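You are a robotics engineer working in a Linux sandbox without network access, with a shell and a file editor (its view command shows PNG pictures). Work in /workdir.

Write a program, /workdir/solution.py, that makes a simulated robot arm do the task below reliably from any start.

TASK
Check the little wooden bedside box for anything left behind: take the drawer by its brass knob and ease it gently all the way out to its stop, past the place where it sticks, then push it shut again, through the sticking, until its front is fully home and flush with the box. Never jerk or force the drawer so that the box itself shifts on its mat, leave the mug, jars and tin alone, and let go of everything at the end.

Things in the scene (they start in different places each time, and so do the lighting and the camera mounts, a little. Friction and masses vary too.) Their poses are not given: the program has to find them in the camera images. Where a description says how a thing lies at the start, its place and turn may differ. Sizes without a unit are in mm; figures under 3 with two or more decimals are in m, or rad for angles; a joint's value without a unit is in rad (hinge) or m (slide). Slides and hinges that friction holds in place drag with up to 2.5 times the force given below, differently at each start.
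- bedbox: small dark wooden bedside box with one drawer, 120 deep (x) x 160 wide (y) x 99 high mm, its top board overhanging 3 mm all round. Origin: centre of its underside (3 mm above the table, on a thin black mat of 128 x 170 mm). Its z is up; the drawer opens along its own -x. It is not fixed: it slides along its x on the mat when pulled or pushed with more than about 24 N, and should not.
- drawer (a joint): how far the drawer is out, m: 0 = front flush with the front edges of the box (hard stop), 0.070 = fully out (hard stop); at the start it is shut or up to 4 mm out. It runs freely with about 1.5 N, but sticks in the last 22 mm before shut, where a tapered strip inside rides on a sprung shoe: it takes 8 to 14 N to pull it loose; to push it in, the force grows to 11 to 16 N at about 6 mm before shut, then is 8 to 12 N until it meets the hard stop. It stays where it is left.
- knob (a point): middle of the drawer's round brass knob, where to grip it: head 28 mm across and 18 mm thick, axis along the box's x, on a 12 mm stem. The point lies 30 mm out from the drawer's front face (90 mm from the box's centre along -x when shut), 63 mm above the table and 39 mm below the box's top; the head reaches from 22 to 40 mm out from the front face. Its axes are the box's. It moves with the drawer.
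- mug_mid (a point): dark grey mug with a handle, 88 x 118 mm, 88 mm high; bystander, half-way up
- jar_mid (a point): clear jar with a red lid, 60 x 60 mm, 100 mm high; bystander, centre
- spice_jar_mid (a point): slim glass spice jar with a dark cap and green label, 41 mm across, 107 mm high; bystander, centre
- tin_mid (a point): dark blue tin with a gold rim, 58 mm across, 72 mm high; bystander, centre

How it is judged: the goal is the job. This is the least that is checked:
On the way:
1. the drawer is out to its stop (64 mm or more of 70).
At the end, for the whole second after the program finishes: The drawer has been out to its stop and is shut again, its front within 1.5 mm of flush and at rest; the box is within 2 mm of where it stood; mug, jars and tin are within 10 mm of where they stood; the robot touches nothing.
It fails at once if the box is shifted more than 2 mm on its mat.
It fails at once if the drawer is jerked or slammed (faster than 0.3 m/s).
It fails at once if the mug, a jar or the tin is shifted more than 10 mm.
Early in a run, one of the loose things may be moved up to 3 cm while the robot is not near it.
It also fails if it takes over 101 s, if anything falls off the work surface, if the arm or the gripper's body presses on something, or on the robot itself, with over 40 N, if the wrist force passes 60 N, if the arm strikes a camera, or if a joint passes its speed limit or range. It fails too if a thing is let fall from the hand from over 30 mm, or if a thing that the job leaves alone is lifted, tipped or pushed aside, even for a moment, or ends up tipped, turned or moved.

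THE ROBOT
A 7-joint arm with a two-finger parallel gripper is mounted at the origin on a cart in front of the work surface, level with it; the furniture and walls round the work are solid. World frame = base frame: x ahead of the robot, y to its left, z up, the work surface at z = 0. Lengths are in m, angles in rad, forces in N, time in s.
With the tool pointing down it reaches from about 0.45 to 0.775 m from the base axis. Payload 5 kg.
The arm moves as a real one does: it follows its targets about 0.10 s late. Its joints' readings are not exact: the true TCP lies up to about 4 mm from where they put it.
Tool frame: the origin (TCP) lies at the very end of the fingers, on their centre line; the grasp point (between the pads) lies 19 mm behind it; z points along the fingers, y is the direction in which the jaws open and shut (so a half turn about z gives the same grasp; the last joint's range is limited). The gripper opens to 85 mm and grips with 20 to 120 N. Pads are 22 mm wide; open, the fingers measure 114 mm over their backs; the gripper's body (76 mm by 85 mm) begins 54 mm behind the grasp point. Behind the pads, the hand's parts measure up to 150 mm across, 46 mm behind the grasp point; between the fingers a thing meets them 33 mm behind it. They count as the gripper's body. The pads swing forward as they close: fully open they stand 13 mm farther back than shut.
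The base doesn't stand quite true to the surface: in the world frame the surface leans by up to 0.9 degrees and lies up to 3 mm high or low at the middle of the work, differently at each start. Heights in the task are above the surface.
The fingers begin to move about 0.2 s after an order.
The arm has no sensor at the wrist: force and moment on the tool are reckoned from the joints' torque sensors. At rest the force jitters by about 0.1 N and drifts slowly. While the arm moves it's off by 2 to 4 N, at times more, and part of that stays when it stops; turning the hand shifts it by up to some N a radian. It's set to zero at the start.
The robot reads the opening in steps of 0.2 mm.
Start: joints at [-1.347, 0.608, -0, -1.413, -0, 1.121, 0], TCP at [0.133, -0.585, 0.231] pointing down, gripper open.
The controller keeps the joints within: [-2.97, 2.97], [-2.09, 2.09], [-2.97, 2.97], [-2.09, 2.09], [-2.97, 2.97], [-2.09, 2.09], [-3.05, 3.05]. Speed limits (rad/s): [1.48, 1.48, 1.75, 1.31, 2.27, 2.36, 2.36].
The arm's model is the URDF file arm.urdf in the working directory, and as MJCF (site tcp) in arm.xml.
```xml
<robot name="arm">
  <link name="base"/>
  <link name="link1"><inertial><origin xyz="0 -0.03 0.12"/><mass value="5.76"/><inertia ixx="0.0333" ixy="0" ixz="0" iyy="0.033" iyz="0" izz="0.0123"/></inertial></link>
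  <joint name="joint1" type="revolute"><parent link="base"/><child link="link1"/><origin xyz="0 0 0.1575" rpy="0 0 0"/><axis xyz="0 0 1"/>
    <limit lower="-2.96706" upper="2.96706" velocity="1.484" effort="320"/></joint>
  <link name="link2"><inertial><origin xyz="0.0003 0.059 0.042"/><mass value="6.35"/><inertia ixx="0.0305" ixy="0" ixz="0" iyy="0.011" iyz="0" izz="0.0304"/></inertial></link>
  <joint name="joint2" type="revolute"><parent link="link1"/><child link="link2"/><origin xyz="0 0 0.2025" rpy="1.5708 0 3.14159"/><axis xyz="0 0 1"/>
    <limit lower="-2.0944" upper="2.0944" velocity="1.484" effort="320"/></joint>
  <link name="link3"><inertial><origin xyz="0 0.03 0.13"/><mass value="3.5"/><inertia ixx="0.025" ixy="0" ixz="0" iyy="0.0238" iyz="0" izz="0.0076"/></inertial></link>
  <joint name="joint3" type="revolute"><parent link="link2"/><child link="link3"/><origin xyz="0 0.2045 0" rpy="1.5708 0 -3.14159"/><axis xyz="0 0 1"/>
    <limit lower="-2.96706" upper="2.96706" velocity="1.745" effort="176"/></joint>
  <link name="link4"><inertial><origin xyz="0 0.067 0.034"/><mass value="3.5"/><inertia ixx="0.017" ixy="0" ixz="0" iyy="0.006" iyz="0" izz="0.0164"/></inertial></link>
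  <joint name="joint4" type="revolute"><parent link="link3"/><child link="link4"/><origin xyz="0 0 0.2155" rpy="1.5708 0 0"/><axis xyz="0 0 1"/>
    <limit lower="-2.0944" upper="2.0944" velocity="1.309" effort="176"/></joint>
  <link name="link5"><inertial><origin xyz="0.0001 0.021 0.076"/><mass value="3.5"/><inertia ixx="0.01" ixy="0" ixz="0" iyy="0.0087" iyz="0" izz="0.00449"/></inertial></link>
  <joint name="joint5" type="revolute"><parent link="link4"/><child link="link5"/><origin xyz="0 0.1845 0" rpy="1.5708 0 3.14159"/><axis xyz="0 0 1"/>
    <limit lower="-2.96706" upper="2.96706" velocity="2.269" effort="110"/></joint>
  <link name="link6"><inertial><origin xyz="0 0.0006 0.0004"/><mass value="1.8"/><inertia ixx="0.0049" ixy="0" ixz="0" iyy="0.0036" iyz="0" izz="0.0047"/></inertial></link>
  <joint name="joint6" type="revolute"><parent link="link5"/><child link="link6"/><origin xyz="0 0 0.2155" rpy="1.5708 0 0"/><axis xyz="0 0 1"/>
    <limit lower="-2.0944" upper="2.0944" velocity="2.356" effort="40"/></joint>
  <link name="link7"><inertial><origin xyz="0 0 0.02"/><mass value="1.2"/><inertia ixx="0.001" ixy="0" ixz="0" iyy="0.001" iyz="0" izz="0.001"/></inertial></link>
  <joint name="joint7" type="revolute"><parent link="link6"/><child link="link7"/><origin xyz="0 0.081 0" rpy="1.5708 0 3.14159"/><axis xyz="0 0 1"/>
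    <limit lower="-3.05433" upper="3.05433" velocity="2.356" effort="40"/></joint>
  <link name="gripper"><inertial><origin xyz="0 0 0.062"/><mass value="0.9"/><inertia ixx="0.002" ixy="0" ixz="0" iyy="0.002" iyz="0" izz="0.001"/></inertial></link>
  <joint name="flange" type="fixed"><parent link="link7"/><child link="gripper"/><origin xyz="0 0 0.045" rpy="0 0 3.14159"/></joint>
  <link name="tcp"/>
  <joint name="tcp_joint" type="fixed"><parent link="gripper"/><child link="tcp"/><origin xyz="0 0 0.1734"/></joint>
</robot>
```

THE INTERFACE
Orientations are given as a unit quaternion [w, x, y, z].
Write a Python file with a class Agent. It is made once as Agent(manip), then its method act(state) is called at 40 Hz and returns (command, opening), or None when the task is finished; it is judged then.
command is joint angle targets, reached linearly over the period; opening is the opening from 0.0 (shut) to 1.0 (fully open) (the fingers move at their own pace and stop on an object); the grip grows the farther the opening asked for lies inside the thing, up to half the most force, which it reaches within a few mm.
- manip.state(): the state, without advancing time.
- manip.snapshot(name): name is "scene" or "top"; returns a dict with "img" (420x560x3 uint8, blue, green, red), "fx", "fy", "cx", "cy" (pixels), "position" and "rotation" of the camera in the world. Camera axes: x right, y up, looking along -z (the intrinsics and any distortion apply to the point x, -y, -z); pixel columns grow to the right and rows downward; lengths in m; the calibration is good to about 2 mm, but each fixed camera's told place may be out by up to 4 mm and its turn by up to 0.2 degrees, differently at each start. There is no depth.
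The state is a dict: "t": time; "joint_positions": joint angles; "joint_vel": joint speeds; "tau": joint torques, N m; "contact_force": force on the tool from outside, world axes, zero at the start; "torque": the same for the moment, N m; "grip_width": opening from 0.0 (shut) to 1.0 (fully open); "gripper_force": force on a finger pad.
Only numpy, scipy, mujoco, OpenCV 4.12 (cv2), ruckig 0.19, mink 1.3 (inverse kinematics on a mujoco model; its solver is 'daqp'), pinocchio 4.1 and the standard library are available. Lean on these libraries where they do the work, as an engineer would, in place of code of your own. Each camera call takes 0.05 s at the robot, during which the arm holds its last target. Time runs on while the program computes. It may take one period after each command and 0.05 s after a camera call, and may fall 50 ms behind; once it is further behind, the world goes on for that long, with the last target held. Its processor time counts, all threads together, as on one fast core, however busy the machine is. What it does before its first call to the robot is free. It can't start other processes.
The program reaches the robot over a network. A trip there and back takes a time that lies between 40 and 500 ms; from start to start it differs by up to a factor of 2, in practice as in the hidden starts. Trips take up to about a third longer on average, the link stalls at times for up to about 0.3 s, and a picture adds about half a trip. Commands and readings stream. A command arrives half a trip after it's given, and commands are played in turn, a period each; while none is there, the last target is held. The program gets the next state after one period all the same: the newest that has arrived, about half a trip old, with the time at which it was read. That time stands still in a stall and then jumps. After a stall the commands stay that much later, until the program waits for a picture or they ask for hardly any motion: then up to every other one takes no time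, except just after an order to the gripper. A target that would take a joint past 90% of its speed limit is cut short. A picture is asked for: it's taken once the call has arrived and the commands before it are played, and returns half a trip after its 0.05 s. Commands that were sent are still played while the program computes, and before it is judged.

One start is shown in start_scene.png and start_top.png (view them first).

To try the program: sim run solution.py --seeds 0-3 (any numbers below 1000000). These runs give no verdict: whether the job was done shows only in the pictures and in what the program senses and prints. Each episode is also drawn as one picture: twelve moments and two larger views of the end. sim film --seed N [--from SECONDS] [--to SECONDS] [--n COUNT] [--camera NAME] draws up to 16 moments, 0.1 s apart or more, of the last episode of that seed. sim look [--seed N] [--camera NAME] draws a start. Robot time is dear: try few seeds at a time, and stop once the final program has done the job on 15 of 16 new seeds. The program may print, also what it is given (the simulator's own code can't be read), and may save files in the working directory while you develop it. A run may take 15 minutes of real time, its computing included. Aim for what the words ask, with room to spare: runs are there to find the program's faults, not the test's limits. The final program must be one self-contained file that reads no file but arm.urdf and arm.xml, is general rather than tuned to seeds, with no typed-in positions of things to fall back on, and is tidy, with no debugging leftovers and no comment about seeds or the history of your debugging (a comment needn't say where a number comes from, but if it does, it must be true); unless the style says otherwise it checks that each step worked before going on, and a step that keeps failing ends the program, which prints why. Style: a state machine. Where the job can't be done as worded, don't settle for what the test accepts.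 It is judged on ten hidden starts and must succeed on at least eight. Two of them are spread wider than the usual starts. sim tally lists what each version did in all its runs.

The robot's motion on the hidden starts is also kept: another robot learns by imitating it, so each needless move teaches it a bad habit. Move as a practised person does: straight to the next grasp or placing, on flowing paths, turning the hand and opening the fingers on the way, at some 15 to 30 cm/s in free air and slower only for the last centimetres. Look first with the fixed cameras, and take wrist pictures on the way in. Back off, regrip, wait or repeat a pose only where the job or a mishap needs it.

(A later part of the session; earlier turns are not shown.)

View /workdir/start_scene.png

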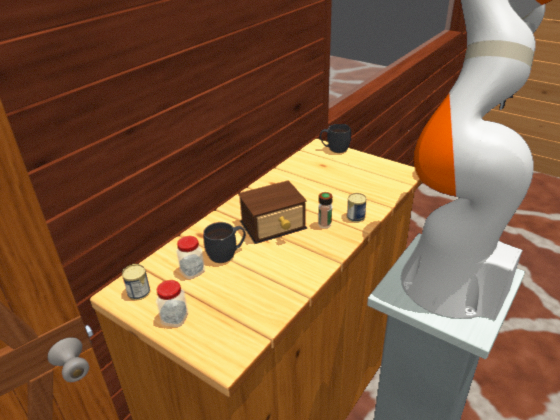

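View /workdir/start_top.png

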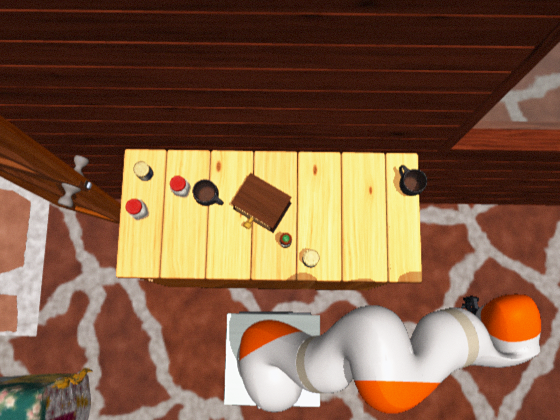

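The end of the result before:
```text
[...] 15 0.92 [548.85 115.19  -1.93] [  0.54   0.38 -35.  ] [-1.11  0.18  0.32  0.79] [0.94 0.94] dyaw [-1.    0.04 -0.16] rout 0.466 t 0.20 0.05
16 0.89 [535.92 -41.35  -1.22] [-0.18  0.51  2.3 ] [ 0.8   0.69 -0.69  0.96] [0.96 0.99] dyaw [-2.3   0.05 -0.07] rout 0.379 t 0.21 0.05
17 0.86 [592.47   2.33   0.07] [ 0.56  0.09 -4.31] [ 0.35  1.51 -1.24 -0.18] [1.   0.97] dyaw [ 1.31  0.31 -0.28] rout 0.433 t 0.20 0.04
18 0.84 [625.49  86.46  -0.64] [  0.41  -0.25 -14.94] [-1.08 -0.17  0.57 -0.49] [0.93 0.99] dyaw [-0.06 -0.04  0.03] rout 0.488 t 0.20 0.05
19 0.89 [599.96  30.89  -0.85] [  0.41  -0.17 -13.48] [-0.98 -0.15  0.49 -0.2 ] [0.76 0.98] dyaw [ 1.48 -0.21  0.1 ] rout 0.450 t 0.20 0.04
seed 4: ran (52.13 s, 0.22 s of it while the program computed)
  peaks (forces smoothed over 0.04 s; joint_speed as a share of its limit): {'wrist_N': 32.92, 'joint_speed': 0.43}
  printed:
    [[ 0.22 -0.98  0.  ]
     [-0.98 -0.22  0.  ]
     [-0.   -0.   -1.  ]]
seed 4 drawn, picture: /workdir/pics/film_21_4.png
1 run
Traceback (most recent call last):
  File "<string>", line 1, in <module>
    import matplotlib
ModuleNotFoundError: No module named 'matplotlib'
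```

```bash
cd /workdir; python - <<'E'
import pickle,numpy as np
L=np.array(pickle.load(open('dev/probe.pkl','rb')))
for i in range(0,len(L),10):
    l=L[i]; print(i,'%.2f %d'%tuple(l[:2]),'| %.2f %.2f %.2f | %.2f %.2f %.2f'%tuple(l[2:8]*1e3),'| %.1f %.1f %.1f'%tuple(l[8:11]),'| %.1f %.1f %.0f'%(l[11]*1e3,l[12]*1e3,l[13]))
E
```

View /workdir/pics/film_21_4.png

```text
0 0.00 0 | 0.00 0.00 0.00 | -432.79 -592.01 176.19 | 0.0 0.0 0.0 | 85.1 50.0 0
10 1.95 0 | 0.00 0.00 0.00 | -432.80 -592.01 176.19 | 0.0 -0.0 0.1 | 85.1 50.0 0
20 2.19 0 | 0.00 0.00 0.00 | -432.79 -592.00 176.18 | 0.0 -0.0 -0.0 | 85.1 50.0 0
30 2.37 0 | 0.00 0.00 0.00 | -432.44 -591.93 176.16 | -0.7 -0.1 0.5 | 85.1 50.0 0
40 2.58 0 | 0.00 0.00 0.00 | -421.53 -588.67 175.39 | -0.8 0.7 0.2 | 67.2 50.0 0
50 2.96 0 | 0.00 0.00 0.00 | -360.51 -566.22 171.05 | -0.0 -1.3 0.1 | 50.1 50.0 0
60 3.20 0 | 0.00 0.00 0.00 | -304.26 -538.31 166.80 | 1.4 -0.9 0.1 | 49.9 50.0 0
70 3.46 0 | 0.00 0.00 0.00 | -240.15 -496.36 161.55 | 2.8 0.3 0.2 | 49.9 50.0 0
80 3.66 0 | 0.00 0.00 0.00 | -190.95 -454.86 157.04 | 1.5 -0.7 -0.1 | 49.9 50.0 0
90 3.92 0 | 0.00 0.00 0.00 | -135.98 -395.00 151.26 | 2.4 -1.0 0.1 | 49.9 50.0 0
100 4.21 0 | 0.00 0.00 0.00 | -95.63 -337.17 146.12 | 3.5 -2.9 0.8 | 49.9 50.0 0
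110 4.27 0 | 0.00 0.00 0.00 | -85.32 -319.50 144.62 | 2.0 -3.0 -0.5 | 49.9 50.0 0
120 4.71 0 | 0.00 0.00 0.00 | -31.43 -183.74 133.54 | 4.7 -1.5 0.5 | 49.9 50.0 0
130 4.88 1 | 0.00 0.00 0.00 | -21.70 -135.70 129.70 | 5.4 -1.1 -0.4 | 49.9 50.0 0
140 5.17 1 | 0.00 0.00 0.00 | -15.38 -63.27 123.87 | 4.8 -1.2 1.1 | 49.9 50.0 0
150 5.40 1 | 0.00 0.00 0.00 | -16.02 -25.06 120.74 | 5.4 0.0 0.8 | 49.9 50.0 0
160 5.68 1 | 0.00 0.00 0.00 | -17.78 -1.57 118.79 | 4.8 -0.6 -0.1 | 49.9 50.0 0
170 5.83 1 | 0.00 0.00 0.00 | -17.73 -0.06 117.65 | 4.9 -1.3 0.9 | 49.9 50.0 0
180 6.20 1 | 0.00 0.00 0.00 | -14.89 -0.02 98.71 | 5.4 -0.7 1.6 | 49.9 50.0 0
190 6.41 1 | 0.00 0.00 0.00 | -12.07 -0.00 80.29 | 4.7 -1.5 2.0 | 49.9 50.0 0
200 6.69 2 | 0.00 0.00 0.00 | -7.76 -0.00 51.60 | 5.9 -1.3 1.1 | 49.9 50.0 0
210 6.89 2 | 0.00 0.00 0.00 | -4.82 -0.00 31.99 | 5.7 -1.5 1.1 | 49.9 50.0 0
220 7.19 2 | 0.00 0.00 0.00 | -1.39 0.01 8.99 | 5.9 -0.8 1.1 | 49.9 50.0 0
230 7.36 2 | 0.00 0.00 0.00 | -0.35 0.00 1.94 | 6.0 0.1 1.2 | 49.9 50.0 0
240 7.54 3 | 0.00 0.00 0.00 | -0.04 -0.01 0.05 | 4.9 -0.2 0.9 | 49.9 49.9 0
250 7.91 3 | 0.00 0.00 0.00 | -0.00 -0.01 -0.00 | 4.8 -0.2 0.6 | 49.9 48.6 0
260 8.16 3 | 0.00 0.00 0.00 | -0.00 0.00 0.00 | 4.9 -0.1 0.6 | 49.9 47.4 0
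270 8.44 3 | 0.00 0.01 0.00 | 0.00 -0.00 0.00 | 4.9 0.0 0.7 | 49.9 46.1 0
280 8.59 3 | 0.00 0.01 0.00 | -0.00 -0.00 -0.00 | 5.0 -0.1 0.6 | 49.5 44.9 0
290 8.94 3 | 0.00 0.02 0.00 | -0.00 0.00 -0.01 | 4.9 -0.2 0.5 | 47.7 43.6 0
300 9.12 3 | 0.00 0.02 0.00 | -0.00 0.02 -0.00 | 5.0 -0.3 0.7 | 46.9 42.4 0
310 9.27 3 | 0.00 0.02 0.00 | 0.00 0.02 0.00 | 4.9 -0.2 0.7 | 46.2 41.1 0
320 9.68 3 | 0.00 0.02 0.00 | -0.00 0.01 0.00 | 5.0 -0.2 0.7 | 44.5 39.9 0
330 9.92 3 | 0.00 0.02 0.00 | -0.00 0.02 0.00 | 5.0 -0.3 0.7 | 43.2 38.6 0
340 10.18 3 | 0.00 0.02 0.00 | 0.00 0.02 0.00 | 5.0 -0.3 0.7 | 42.1 37.4 0
350 10.45 3 | 0.00 0.02 0.00 | -0.00 0.01 -0.00 | 4.9 -0.3 0.7 | 40.6 36.1 0
360 10.61 3 | 0.00 0.01 0.00 | -0.00 0.02 -0.00 | 4.9 -0.2 0.9 | 39.7 34.9 0
370 10.93 3 | 0.00 0.01 0.00 | -0.00 0.02 0.00 | 4.9 -0.2 0.7 | 38.2 33.6 0
380 11.09 3 | 0.00 0.01 0.00 | 0.00 0.01 -0.00 | 5.0 -0.3 0.7 | 37.4 32.4 0
390 11.42 3 | 0.00 0.02 0.00 | 0.00 0.02 -0.00 | 4.8 -0.1 0.8 | 35.9 31.1 0
400 11.68 3 | 0.00 0.01 0.00 | 0.01 0.00 0.01 | 4.9 -0.8 1.0 | 34.6 29.9 0
410 11.94 3 | 0.00 -0.06 0.00 | 0.02 -0.30 0.04 | 4.4 -5.3 3.7 | 33.3 29.0 3
420 12.19 3 | 0.00 -0.24 0.00 | 0.03 -0.67 0.10 | 3.5 -9.7 6.5 | 32.0 29.0 5
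430 12.44 3 | 0.00 -0.54 0.00 | 0.04 -1.07 0.16 | 2.3 -14.6 10.0 | 30.9 29.0 8
440 12.71 3 | 0.00 -0.92 0.00 | 0.08 -1.54 0.23 | 1.2 -19.7 13.5 | 29.6 29.0 10
450 12.94 3 | 0.00 -1.29 0.00 | 0.08 -1.72 0.24 | 1.1 -19.5 13.6 | 29.2 29.0 10
460 13.16 3 | 0.00 -1.67 0.00 | 0.09 -1.81 0.24 | 1.3 -17.4 13.4 | 29.2 29.0 9
470 13.46 3 | 0.00 -2.01 0.00 | 0.09 -2.03 0.22 | 1.8 -12.0 12.1 | 29.2 29.0 7
480 13.67 3 | 0.00 -2.26 0.00 | 0.10 -2.16 0.19 | 2.8 -8.9 10.2 | 29.2 29.0 5
490 13.93 3 | 0.00 -2.44 0.00 | 0.10 -2.31 0.15 | 3.9 -6.0 7.8 | 29.2 29.0 4
500 14.19 3 | 0.00 -2.56 0.00 | 0.10 -2.38 0.14 | 4.6 -4.4 6.3 | 29.2 29.0 3
510 14.39 3 | 0.00 -2.64 0.00 | 0.10 -2.53 0.10 | 5.2 -1.9 4.1 | 28.9 27.7 2
520 14.68 3 | 0.00 -2.66 0.00 | 0.09 -2.64 0.07 | 5.8 -0.3 2.7 | 28.9 26.5 1
530 14.77 3 | 0.00 -2.66 0.00 | 0.08 -2.66 0.06 | 6.0 -0.2 2.6 | 28.9 25.2 1
540 15.16 3 | 0.00 -2.68 0.00 | 0.10 -2.95 0.09 | 5.5 -4.1 4.2 | 28.1 24.0 3
550 15.43 3 | 0.00 -2.82 0.00 | 0.10 -3.20 0.14 | 3.9 -6.4 8.1 | 27.0 24.0 10
560 15.62 3 | 0.00 -2.97 0.00 | 0.10 -3.23 0.20 | 2.4 -6.8 11.8 | 26.3 24.0 25
570 15.95 3 | 0.00 -3.13 0.00 | 0.11 -3.27 0.30 | 0.3 -6.3 17.5 | 25.5 24.0 58
580 16.15 3 | 0.00 -3.27 0.00 | 0.11 -3.30 0.30 | 0.2 -5.1 17.1 | 25.5 24.0 58
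590 16.36 3 | 0.00 -3.37 0.00 | 0.12 -3.32 0.30 | 0.0 -3.8 16.9 | 25.5 23.6 58
600 16.62 3 | 0.00 -3.44 0.00 | 0.12 -3.36 0.30 | 0.2 -2.3 17.0 | 25.5 22.4 58
610 16.86 3 | 0.00 -3.47 0.00 | 0.12 -3.40 0.31 | 0.1 -0.8 17.0 | 25.5 21.1 58
620 17.13 3 | 0.00 -3.47 0.00 | 0.12 -3.42 0.30 | -0.1 0.3 17.0 | 25.5 21.0 58
630 17.44 3 | 0.00 -3.47 0.00 | 0.12 -3.44 0.31 | -0.0 1.1 17.0 | 25.5 21.0 58
640 17.70 4 | 0.00 -3.15 0.00 | 0.12 -3.44 0.31 | 0.0 1.3 16.9 | 25.5 21.0 58
650 17.93 4 | 0.00 -2.80 0.00 | 0.12 -3.45 0.31 | 0.0 1.3 16.9 | 25.5 21.0 58
660 18.20 4 | 0.00 -3.08 0.00 | 0.11 -3.42 0.30 | 0.1 1.0 16.9 | 25.5 21.0 58
670 18.43 4 | 0.00 -3.43 0.00 | 0.11 -3.28 0.31 | 0.3 -2.6 16.9 | 25.5 21.0 58
680 18.66 4 | 0.00 -3.78 0.00 | 0.12 -3.25 0.31 | 0.1 -4.5 16.8 | 25.5 21.0 58
690 18.93 4 | 0.00 -4.13 0.00 | 0.11 -3.38 0.30 | 0.0 -2.0 17.0 | 25.3 21.0 58
700 19.20 4 | 0.00 -3.85 0.00 | 0.11 -3.48 0.30 | 0.0 2.3 16.8 | 25.3 21.0 58
710 19.44 4 | 0.00 -3.50 0.00 | 0.12 -3.54 0.31 | -0.1 4.9 16.8 | 25.3 21.0 58
720 19.66 4 | 0.00 -3.47 0.31 | 0.12 -3.60 0.31 | -0.1 7.8 16.9 | 25.3 21.0 58
730 19.93 4 | 0.00 -3.47 0.66 | 0.11 -3.45 0.30 | -0.2 5.1 16.9 | 25.3 21.0 58
740 20.14 4 | 0.00 -3.47 0.38 | 0.12 -3.39 0.32 | 0.1 2.3 16.3 | 25.3 21.0 58
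750 20.43 4 | 0.00 -3.47 0.04 | 0.06 -3.38 0.47 | 5.6 2.2 1.6 | 25.3 21.0 59
760 20.67 4 | 0.00 -3.47 -0.31 | 0.02 -3.39 0.52 | 7.2 2.1 -2.6 | 25.3 21.0 59
770 20.95 4 | 0.00 -3.47 -0.66 | 0.05 -3.39 0.38 | 1.5 2.1 11.5 | 25.3 21.0 61
780 21.20 4 | 0.00 -3.47 -0.38 | 0.16 -3.38 0.26 | -2.2 2.0 22.8 | 25.3 21.0 62
790 21.45 4 | 0.00 -3.47 -0.03 | 0.41 -3.39 0.17 | -3.1 2.0 30.3 | 25.3 21.0 63
800 21.65 5 | -0.45 -3.45 0.14 | 0.62 -3.39 0.12 | -2.6 2.3 33.8 | 25.3 21.0 63
810 21.85 5 | -0.95 -3.42 0.29 | 0.59 -3.39 0.23 | 1.3 2.4 22.4 | 25.3 21.0 62
820 22.02 5 | -1.45 -3.40 0.43 | 0.58 -3.38 0.31 | 4.7 2.5 14.5 | 25.3 21.0 61
830 22.44 5 | -1.95 -3.37 0.49 | 0.13 -3.37 0.46 | 12.3 2.3 -0.1 | 25.3 21.0 60
840 22.68 5 | -2.45 -3.35 0.46 | -0.46 -3.38 0.50 | 12.7 1.7 -3.6 | 25.3 21.0 59
850 22.87 5 | -2.95 -3.33 0.41 | -0.81 -3.37 0.53 | 13.2 1.3 -6.2 | 25.3 21.0 59
860 23.19 5 | -3.45 -3.32 0.33 | -1.57 -3.36 0.55 | 13.1 0.7 -6.3 | 25.3 21.0 59
870 23.39 5 | -3.95 -3.31 0.27 | -1.93 -3.37 0.54 | 13.4 0.1 -6.2 | 25.3 21.0 59
880 23.67 5 | -5.80 -3.31 0.21 | -2.45 -3.35 0.52 | 12.9 -0.3 -4.9 | 25.3 21.0 60
890 23.90 5 | -7.80 -3.31 0.17 | -2.87 -3.35 0.49 | 12.3 -0.3 -2.2 | 25.3 21.0 60
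900 24.19 5 | -9.80 -3.31 0.14 | -3.59 -3.35 0.46 | 11.8 -0.7 -0.0 | 25.3 21.0 60
910 24.44 5 | -11.80 -3.31 0.14 | -5.49 -3.35 0.44 | 11.2 -0.4 1.3 | 25.3 21.0 60
920 24.70 5 | -13.80 -3.32 0.15 | -7.54 -3.34 0.43 | 11.4 -0.2 2.8 | 25.3 21.0 60
930 24.89 5 | -15.80 -3.32 0.17 | -9.06 -3.35 0.42 | 10.9 -0.4 2.6 | 25.3 21.0 61
940 25.15 5 | -17.80 -3.32 0.19 | -11.03 -3.35 0.41 | 10.9 -0.3 2.8 | 25.3 21.0 61
950 25.37 5 | -19.80 -3.32 0.21 | -12.73 -3.35 0.42 | 9.8 -1.1 3.1 | 25.3 21.0 61
960 25.63 5 | -21.80 -3.33 0.23 | -14.91 -3.35 0.42 | 10.3 -0.8 2.7 | 25.3 21.0 61
970 25.77 5 | -23.80 -3.33 0.26 | -16.07 -3.34 0.41 | 10.2 -0.8 3.4 | 25.3 21.0 61
980 26.21 5 | -28.20 -3.33 0.28 | -19.60 -3.35 0.42 | 10.6 -0.1 2.6 | 25.3 21.0 61
990 26.46 5 | -33.20 -3.33 0.29 | -21.62 -3.36 0.43 | 9.4 0.1 1.5 | 25.3 21.0 61
1000 26.69 5 | -38.20 -3.33 0.30 | -23.55 -3.36 0.43 | 8.8 -0.1 1.3 | 25.3 21.0 61
1010 26.96 5 | -43.20 -3.33 0.29 | -28.46 -3.35 0.41 | 8.5 0.2 -0.5 | 25.3 21.0 60
1020 27.18 5 | -48.20 -3.32 0.29 | -32.97 -3.34 0.40 | 10.0 0.3 0.9 | 25.3 21.0 60
1030 27.41 5 | -53.20 -3.32 0.29 | -37.48 -3.33 0.41 | 10.0 0.5 1.3 | 25.3 21.0 60
1040 27.70 5 | -58.20 -3.32 0.29 | -43.31 -3.32 0.40 | 9.8 -0.7 0.3 | 25.3 21.0 60
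1050 27.96 5 | -62.28 -3.32 0.27 | -48.48 -3.33 0.39 | 9.0 -0.7 0.1 | 25.3 21.0 60
1060 28.18 5 | -62.65 -3.33 0.26 | -52.82 -3.31 0.39 | 9.0 -0.8 -1.5 | 25.3 21.0 60
1070 28.40 5 | -63.02 -3.34 0.24 | -56.51 -3.31 0.38 | 9.3 -1.7 0.1 | 25.3 21.0 60
1080 28.66 5 | -63.40 -3.35 0.23 | -61.38 -3.31 0.39 | 8.7 -0.6 0.6 | 25.3 21.0 60
1090 28.87 5 | -63.77 -3.36 0.23 | -62.18 -3.31 0.39 | 8.9 -0.8 1.3 | 25.3 21.0 60
1100 29.04 5 | -64.15 -3.36 0.24 | -62.52 -3.32 0.39 | 8.9 -0.1 1.9 | 25.3 21.0 60
1110 29.45 5 | -64.52 -3.35 0.25 | -63.08 -3.34 0.39 | 9.0 0.4 1.5 | 25.3 21.0 60
1120 29.69 5 | -64.90 -3.35 0.25 | -63.45 -3.34 0.38 | 8.5 -0.1 1.0 | 25.3 21.0 60
1130 29.93 5 | -65.27 -3.35 0.25 | -63.72 -3.34 0.39 | 8.5 -0.3 0.7 | 25.3 21.0 60
1140 30.18 5 | -65.65 -3.35 0.25 | -64.02 -3.34 0.39 | 8.7 0.1 0.6 | 25.3 21.0 60
1150 30.43 5 | -66.02 -3.34 0.24 | -64.53 -3.33 0.39 | 9.2 0.5 -0.4 | 25.3 21.0 60
1160 30.63 5 | -66.40 -3.33 0.23 | -64.90 -3.32 0.39 | 8.9 1.3 -0.1 | 25.3 21.0 60
1170 30.85 5 | -66.77 -3.31 0.22 | -65.15 -3.33 0.39 | 9.0 1.5 -0.2 | 25.3 21.0 60
1180 31.02 5 | -67.15 -3.30 0.21 | -65.28 -3.33 0.39 | 8.8 1.1 -0.4 | 25.3 21.0 60
1190 31.40 5 | -67.52 -3.28 0.20 | -66.08 -3.30 0.38 | 8.9 0.7 0.2 | 25.3 21.0 60
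1200 31.66 5 | -67.90 -3.28 0.19 | -66.27 -3.30 0.38 | 8.8 0.4 0.6 | 25.3 21.0 60
1210 31.93 5 | -68.27 -3.27 0.19 | -66.76 -3.29 0.37 | 8.8 -0.5 1.2 | 25.3 21.0 61
1220 32.18 5 | -68.65 -3.28 0.20 | -67.23 -3.29 0.37 | 8.2 -0.8 1.5 | 25.3 21.0 61
1230 32.45 5 | -69.02 -3.28 0.19 | -67.43 -3.29 0.39 | 11.0 -0.5 -2.3 | 25.3 21.0 60
1240 32.66 6 | -69.32 -3.28 0.15 | -67.48 -3.29 0.42 | 14.6 -0.3 -6.7 | 25.3 21.0 60
1250 32.92 6 | -69.32 -3.28 0.15 | -67.57 -3.29 0.46 | 19.6 -0.4 -12.3 | 25.3 21.0 60
1260 33.15 6 | -69.32 -3.28 0.15 | -67.64 -3.29 0.49 | 23.9 -0.5 -16.8 | 25.3 21.0 60
1270 33.45 7 | -69.17 -3.28 0.12 | -67.68 -3.30 0.50 | 26.1 -0.4 -18.6 | 25.3 21.0 60
1280 33.69 7 | -68.42 -3.28 -0.03 | -67.68 -3.29 0.50 | 26.1 -0.5 -18.7 | 25.3 21.0 60
1290 33.84 7 | -67.67 -3.29 -0.18 | -67.67 -3.29 0.50 | 26.2 -0.5 -18.7 | 25.3 21.0 60
1300 34.20 7 | -66.92 -3.29 -0.33 | -67.65 -3.30 0.44 | 20.7 -0.6 -10.8 | 25.3 21.0 61
1310 34.43 7 | -65.32 -3.29 -0.39 | -67.58 -3.30 0.37 | 15.1 -0.4 -2.8 | 25.3 21.0 62
1320 34.65 7 | -60.32 -3.29 -0.36 | -67.45 -3.30 0.25 | 5.2 -0.5 12.3 | 25.3 21.0 64
1330 34.91 7 | -55.32 -3.30 -0.21 | -66.85 -3.31 0.17 | 1.3 -0.9 20.8 | 25.3 21.0 65
1340 35.14 7 | -50.32 -3.30 -0.06 | -66.04 -3.30 0.13 | 0.9 -0.6 23.7 | 25.3 21.0 65
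1350 35.28 7 | -45.32 -3.31 0.09 | -64.78 -3.31 0.14 | 0.6 -1.5 25.0 | 25.3 21.0 65
1360 35.70 7 | -40.32 -3.32 0.24 | -56.72 -3.33 0.19 | -0.5 -0.5 20.5 | 25.3 21.0 65
1370 35.91 7 | -35.32 -3.32 0.39 | -52.68 -3.35 0.24 | -0.4 -0.5 18.3 | 25.3 21.0 64
1380 36.16 7 | -30.32 -3.32 0.54 | -47.83 -3.36 0.29 | 0.7 -1.0 13.7 | 25.3 21.0 64
1390 36.44 7 | -25.32 -3.33 0.65 | -42.33 -3.38 0.35 | 1.1 -1.6 9.8 | 25.3 21.0 63
1400 36.70 7 | -22.12 -3.34 0.72 | -37.31 -3.38 0.40 | 0.4 -1.5 5.8 | 25.3 21.0 63
1410 36.86 7 | -20.12 -3.35 0.76 | -34.22 -3.39 0.44 | 0.4 -1.5 4.0 | 25.3 21.0 63
1420 37.17 7 | -18.12 -3.37 0.76 | -28.21 -3.40 0.49 | 0.7 -2.0 -1.2 | 25.3 21.0 62
1430 37.27 7 | -16.12 -3.38 0.75 | -26.25 -3.40 0.50 | -0.0 -1.3 -0.9 | 25.3 21.0 62
1440 37.68 7 | -14.12 -3.39 0.71 | -21.46 -3.41 0.54 | 0.7 -0.8 -3.7 | 25.3 21.0 62
1450 37.92 7 | -12.12 -3.40 0.65 | -19.62 -3.42 0.55 | 0.5 -1.7 -4.7 | 25.3 21.0 62
1460 38.12 7 | -10.12 -3.41 0.60 | -17.95 -3.42 0.54 | -0.1 -1.6 -3.1 | 25.3 21.0 62
1470 38.39 7 | -8.12 -3.43 0.58 | -15.84 -3.42 0.53 | -0.6 -2.4 -0.6 | 25.3 21.0 62
1480 38.64 7 | -6.12 -3.45 0.57 | -13.86 -3.42 0.51 | -1.2 -1.6 1.9 | 25.3 21.0 62
1490 38.93 7 | -4.12 -3.45 0.59 | -11.53 -3.43 0.48 | -3.4 -0.6 2.6 | 25.3 21.0 63
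1500 39.18 7 | -3.17 -3.45 0.63 | -9.56 -3.43 0.47 | -3.8 -0.0 6.1 | 25.3 21.0 63
1510 39.46 7 | -2.92 -3.45 0.69 | -7.42 -3.44 0.46 | -5.2 0.3 7.7 | 25.3 21.0 63
1520 39.69 7 | -2.67 -3.45 0.76 | -5.61 -3.44 0.46 | -5.8 0.3 8.3 | 25.3 21.0 63
1530 39.91 7 | -2.42 -3.44 0.82 | -3.97 -3.44 0.49 | -4.0 0.4 5.0 | 25.3 21.0 63
1540 40.19 7 | -2.17 -3.43 0.84 | -3.49 -3.43 0.52 | -4.3 0.5 3.2 | 25.3 21.0 63
1550 40.45 7 | -1.92 -3.43 0.87 | -3.42 -3.43 0.53 | -4.5 0.3 2.8 | 25.3 21.0 63
1560 40.70 7 | -1.67 -3.42 0.88 | -3.21 -3.42 0.54 | -4.6 0.3 1.6 | 25.3 21.0 62
1570 40.88 7 | -1.42 -3.42 0.88 | -2.96 -3.41 0.55 | -4.2 -0.3 0.8 | 25.3 21.0 62
1580 41.15 7 | -1.17 -3.42 0.88 | -2.70 -3.41 0.56 | -4.2 -0.0 -0.2 | 25.3 21.0 62
1590 41.35 7 | -0.92 -3.42 0.87 | -2.58 -3.41 0.56 | -5.1 -0.3 0.7 | 25.3 21.0 62
1600 41.62 7 | -0.67 -3.42 0.86 | -2.21 -3.40 0.56 | -3.9 -0.7 -0.5 | 25.3 21.0 62
1610 41.86 7 | -0.42 -3.42 0.85 | -1.99 -3.40 0.56 | -3.6 -0.9 -0.8 | 25.3 21.0 62
1620 42.12 7 | -0.17 -3.43 0.84 | -1.69 -3.40 0.56 | -4.1 -0.6 0.1 | 25.3 21.0 62
1630 42.42 7 | 0.08 -3.43 0.84 | -1.39 -3.40 0.55 | -3.9 -0.6 0.7 | 25.3 21.0 62
1640 42.70 7 | 0.33 -3.44 0.84 | -1.10 -3.41 0.56 | -3.9 -1.0 1.4 | 25.3 21.0 62
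1650 42.93 7 | 0.58 -3.45 0.85 | -0.84 -3.41 0.55 | -3.3 -1.0 1.2 | 25.3 21.0 62
1660 43.19 7 | 0.83 -3.46 0.85 | -0.60 -3.42 0.56 | -2.2 -1.0 -0.1 | 25.3 21.0 62
1670 43.43 7 | 1.08 -3.46 0.85 | -0.47 -3.42 0.55 | -3.6 -0.9 1.2 | 25.3 21.0 62
1680 43.67 7 | 1.33 -3.47 0.85 | -0.17 -3.43 0.55 | -3.3 -0.7 1.1 | 25.3 21.0 62
1690 43.92 7 | 1.58 -3.47 0.84 | 0.08 -3.44 0.55 | -4.1 -0.6 1.5 | 25.3 21.0 62
1700 44.18 7 | 1.83 -3.47 0.84 | 0.34 -3.44 0.55 | -3.3 -0.4 0.7 | 25.3 21.0 62
1710 44.43 7 | 2.08 -3.47 0.83 | 0.61 -3.44 0.55 | -3.9 0.1 0.8 | 25.3 21.0 62
1720 44.69 7 | 2.33 -3.47 0.83 | 0.88 -3.44 0.55 | -3.5 0.2 1.2 | 25.3 21.0 62
1730 44.95 7 | 2.58 -3.46 0.83 | 1.17 -3.45 0.55 | -4.0 0.3 1.3 | 25.3 21.0 62
1740 45.16 7 | 2.83 -3.46 0.83 | 1.40 -3.44 0.56 | -3.2 0.2 0.4 | 25.3 21.0 62
1750 45.39 7 | 3.08 -3.46 0.83 | 1.63 -3.44 0.55 | -3.2 -0.3 0.3 | 25.3 21.0 62
1760 45.68 7 | 3.33 -3.46 0.83 | 1.93 -3.43 0.55 | -3.2 -0.1 0.8 | 25.3 21.0 62
1770 45.94 7 | 3.58 -3.46 0.84 | 2.19 -3.43 0.56 | -3.5 -0.1 0.9 | 25.3 21.0 62
1780 46.19 7 | 3.83 -3.45 0.84 | 2.45 -3.43 0.56 | -3.8 -0.2 0.4 | 25.3 21.0 62
1790 46.42 7 | 4.08 -3.45 0.84 | 2.60 -3.43 0.55 | -5.3 -0.2 1.8 | 25.3 21.0 62
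1800 46.70 7 | 4.33 -3.45 0.85 | 2.80 -3.42 0.54 | -6.3 -0.2 2.7 | 25.3 21.0 63
1810 46.87 7 | 4.58 -3.45 0.88 | 2.84 -3.43 0.53 | -8.5 0.1 5.1 | 25.3 21.0 63
1820 47.20 8 | 4.73 -3.45 0.91 | 2.90 -3.42 0.50 | -13.3 -0.5 10.1 | 25.3 21.0 63
1830 47.44 8 | 4.73 -3.45 0.91 | 2.95 -3.43 0.49 | -16.5 -0.6 12.8 | 25.3 21.0 64
1840 47.62 8 | 4.73 -3.45 0.91 | 2.98 -3.42 0.48 | -18.5 -0.5 14.4 | 25.3 21.0 64
1850 47.88 9 | 4.73 -3.45 0.91 | 3.01 -3.42 0.48 | -19.5 -0.6 14.9 | 25.3 23.0 64
1860 48.20 9 | 4.73 -3.45 0.91 | 3.04 -3.42 0.49 | -19.2 -0.6 14.5 | 25.3 28.0 64
1870 48.44 9 | 4.73 -3.45 0.91 | 3.04 -3.42 0.49 | -19.1 -0.6 14.6 | 25.3 33.0 64
1880 48.60 9 | 4.73 -3.45 0.91 | 3.04 -3.42 0.49 | -19.1 -0.5 14.7 | 25.3 38.0 64
1890 48.96 9 | 4.73 -3.45 0.91 | 3.76 -3.40 0.51 | -0.9 -0.8 -0.4 | 27.4 43.0 2
1900 49.18 9 | 4.73 -3.45 0.91 | 4.72 -3.44 0.91 | 2.7 -1.2 0.3 | 30.5 50.0 0
1910 49.46 9 | 4.73 -3.45 0.91 | 4.72 -3.45 0.91 | 2.7 -1.2 0.4 | 34.3 50.0 0
1920 49.65 9 | 4.73 -3.45 0.91 | 4.72 -3.45 0.91 | 2.7 -1.2 0.4 | 38.2 50.0 0
1930 49.90 9 | 4.73 -3.45 0.91 | 4.72 -3.45 0.92 | 2.8 -1.2 0.3 | 43.4 50.0 0
```

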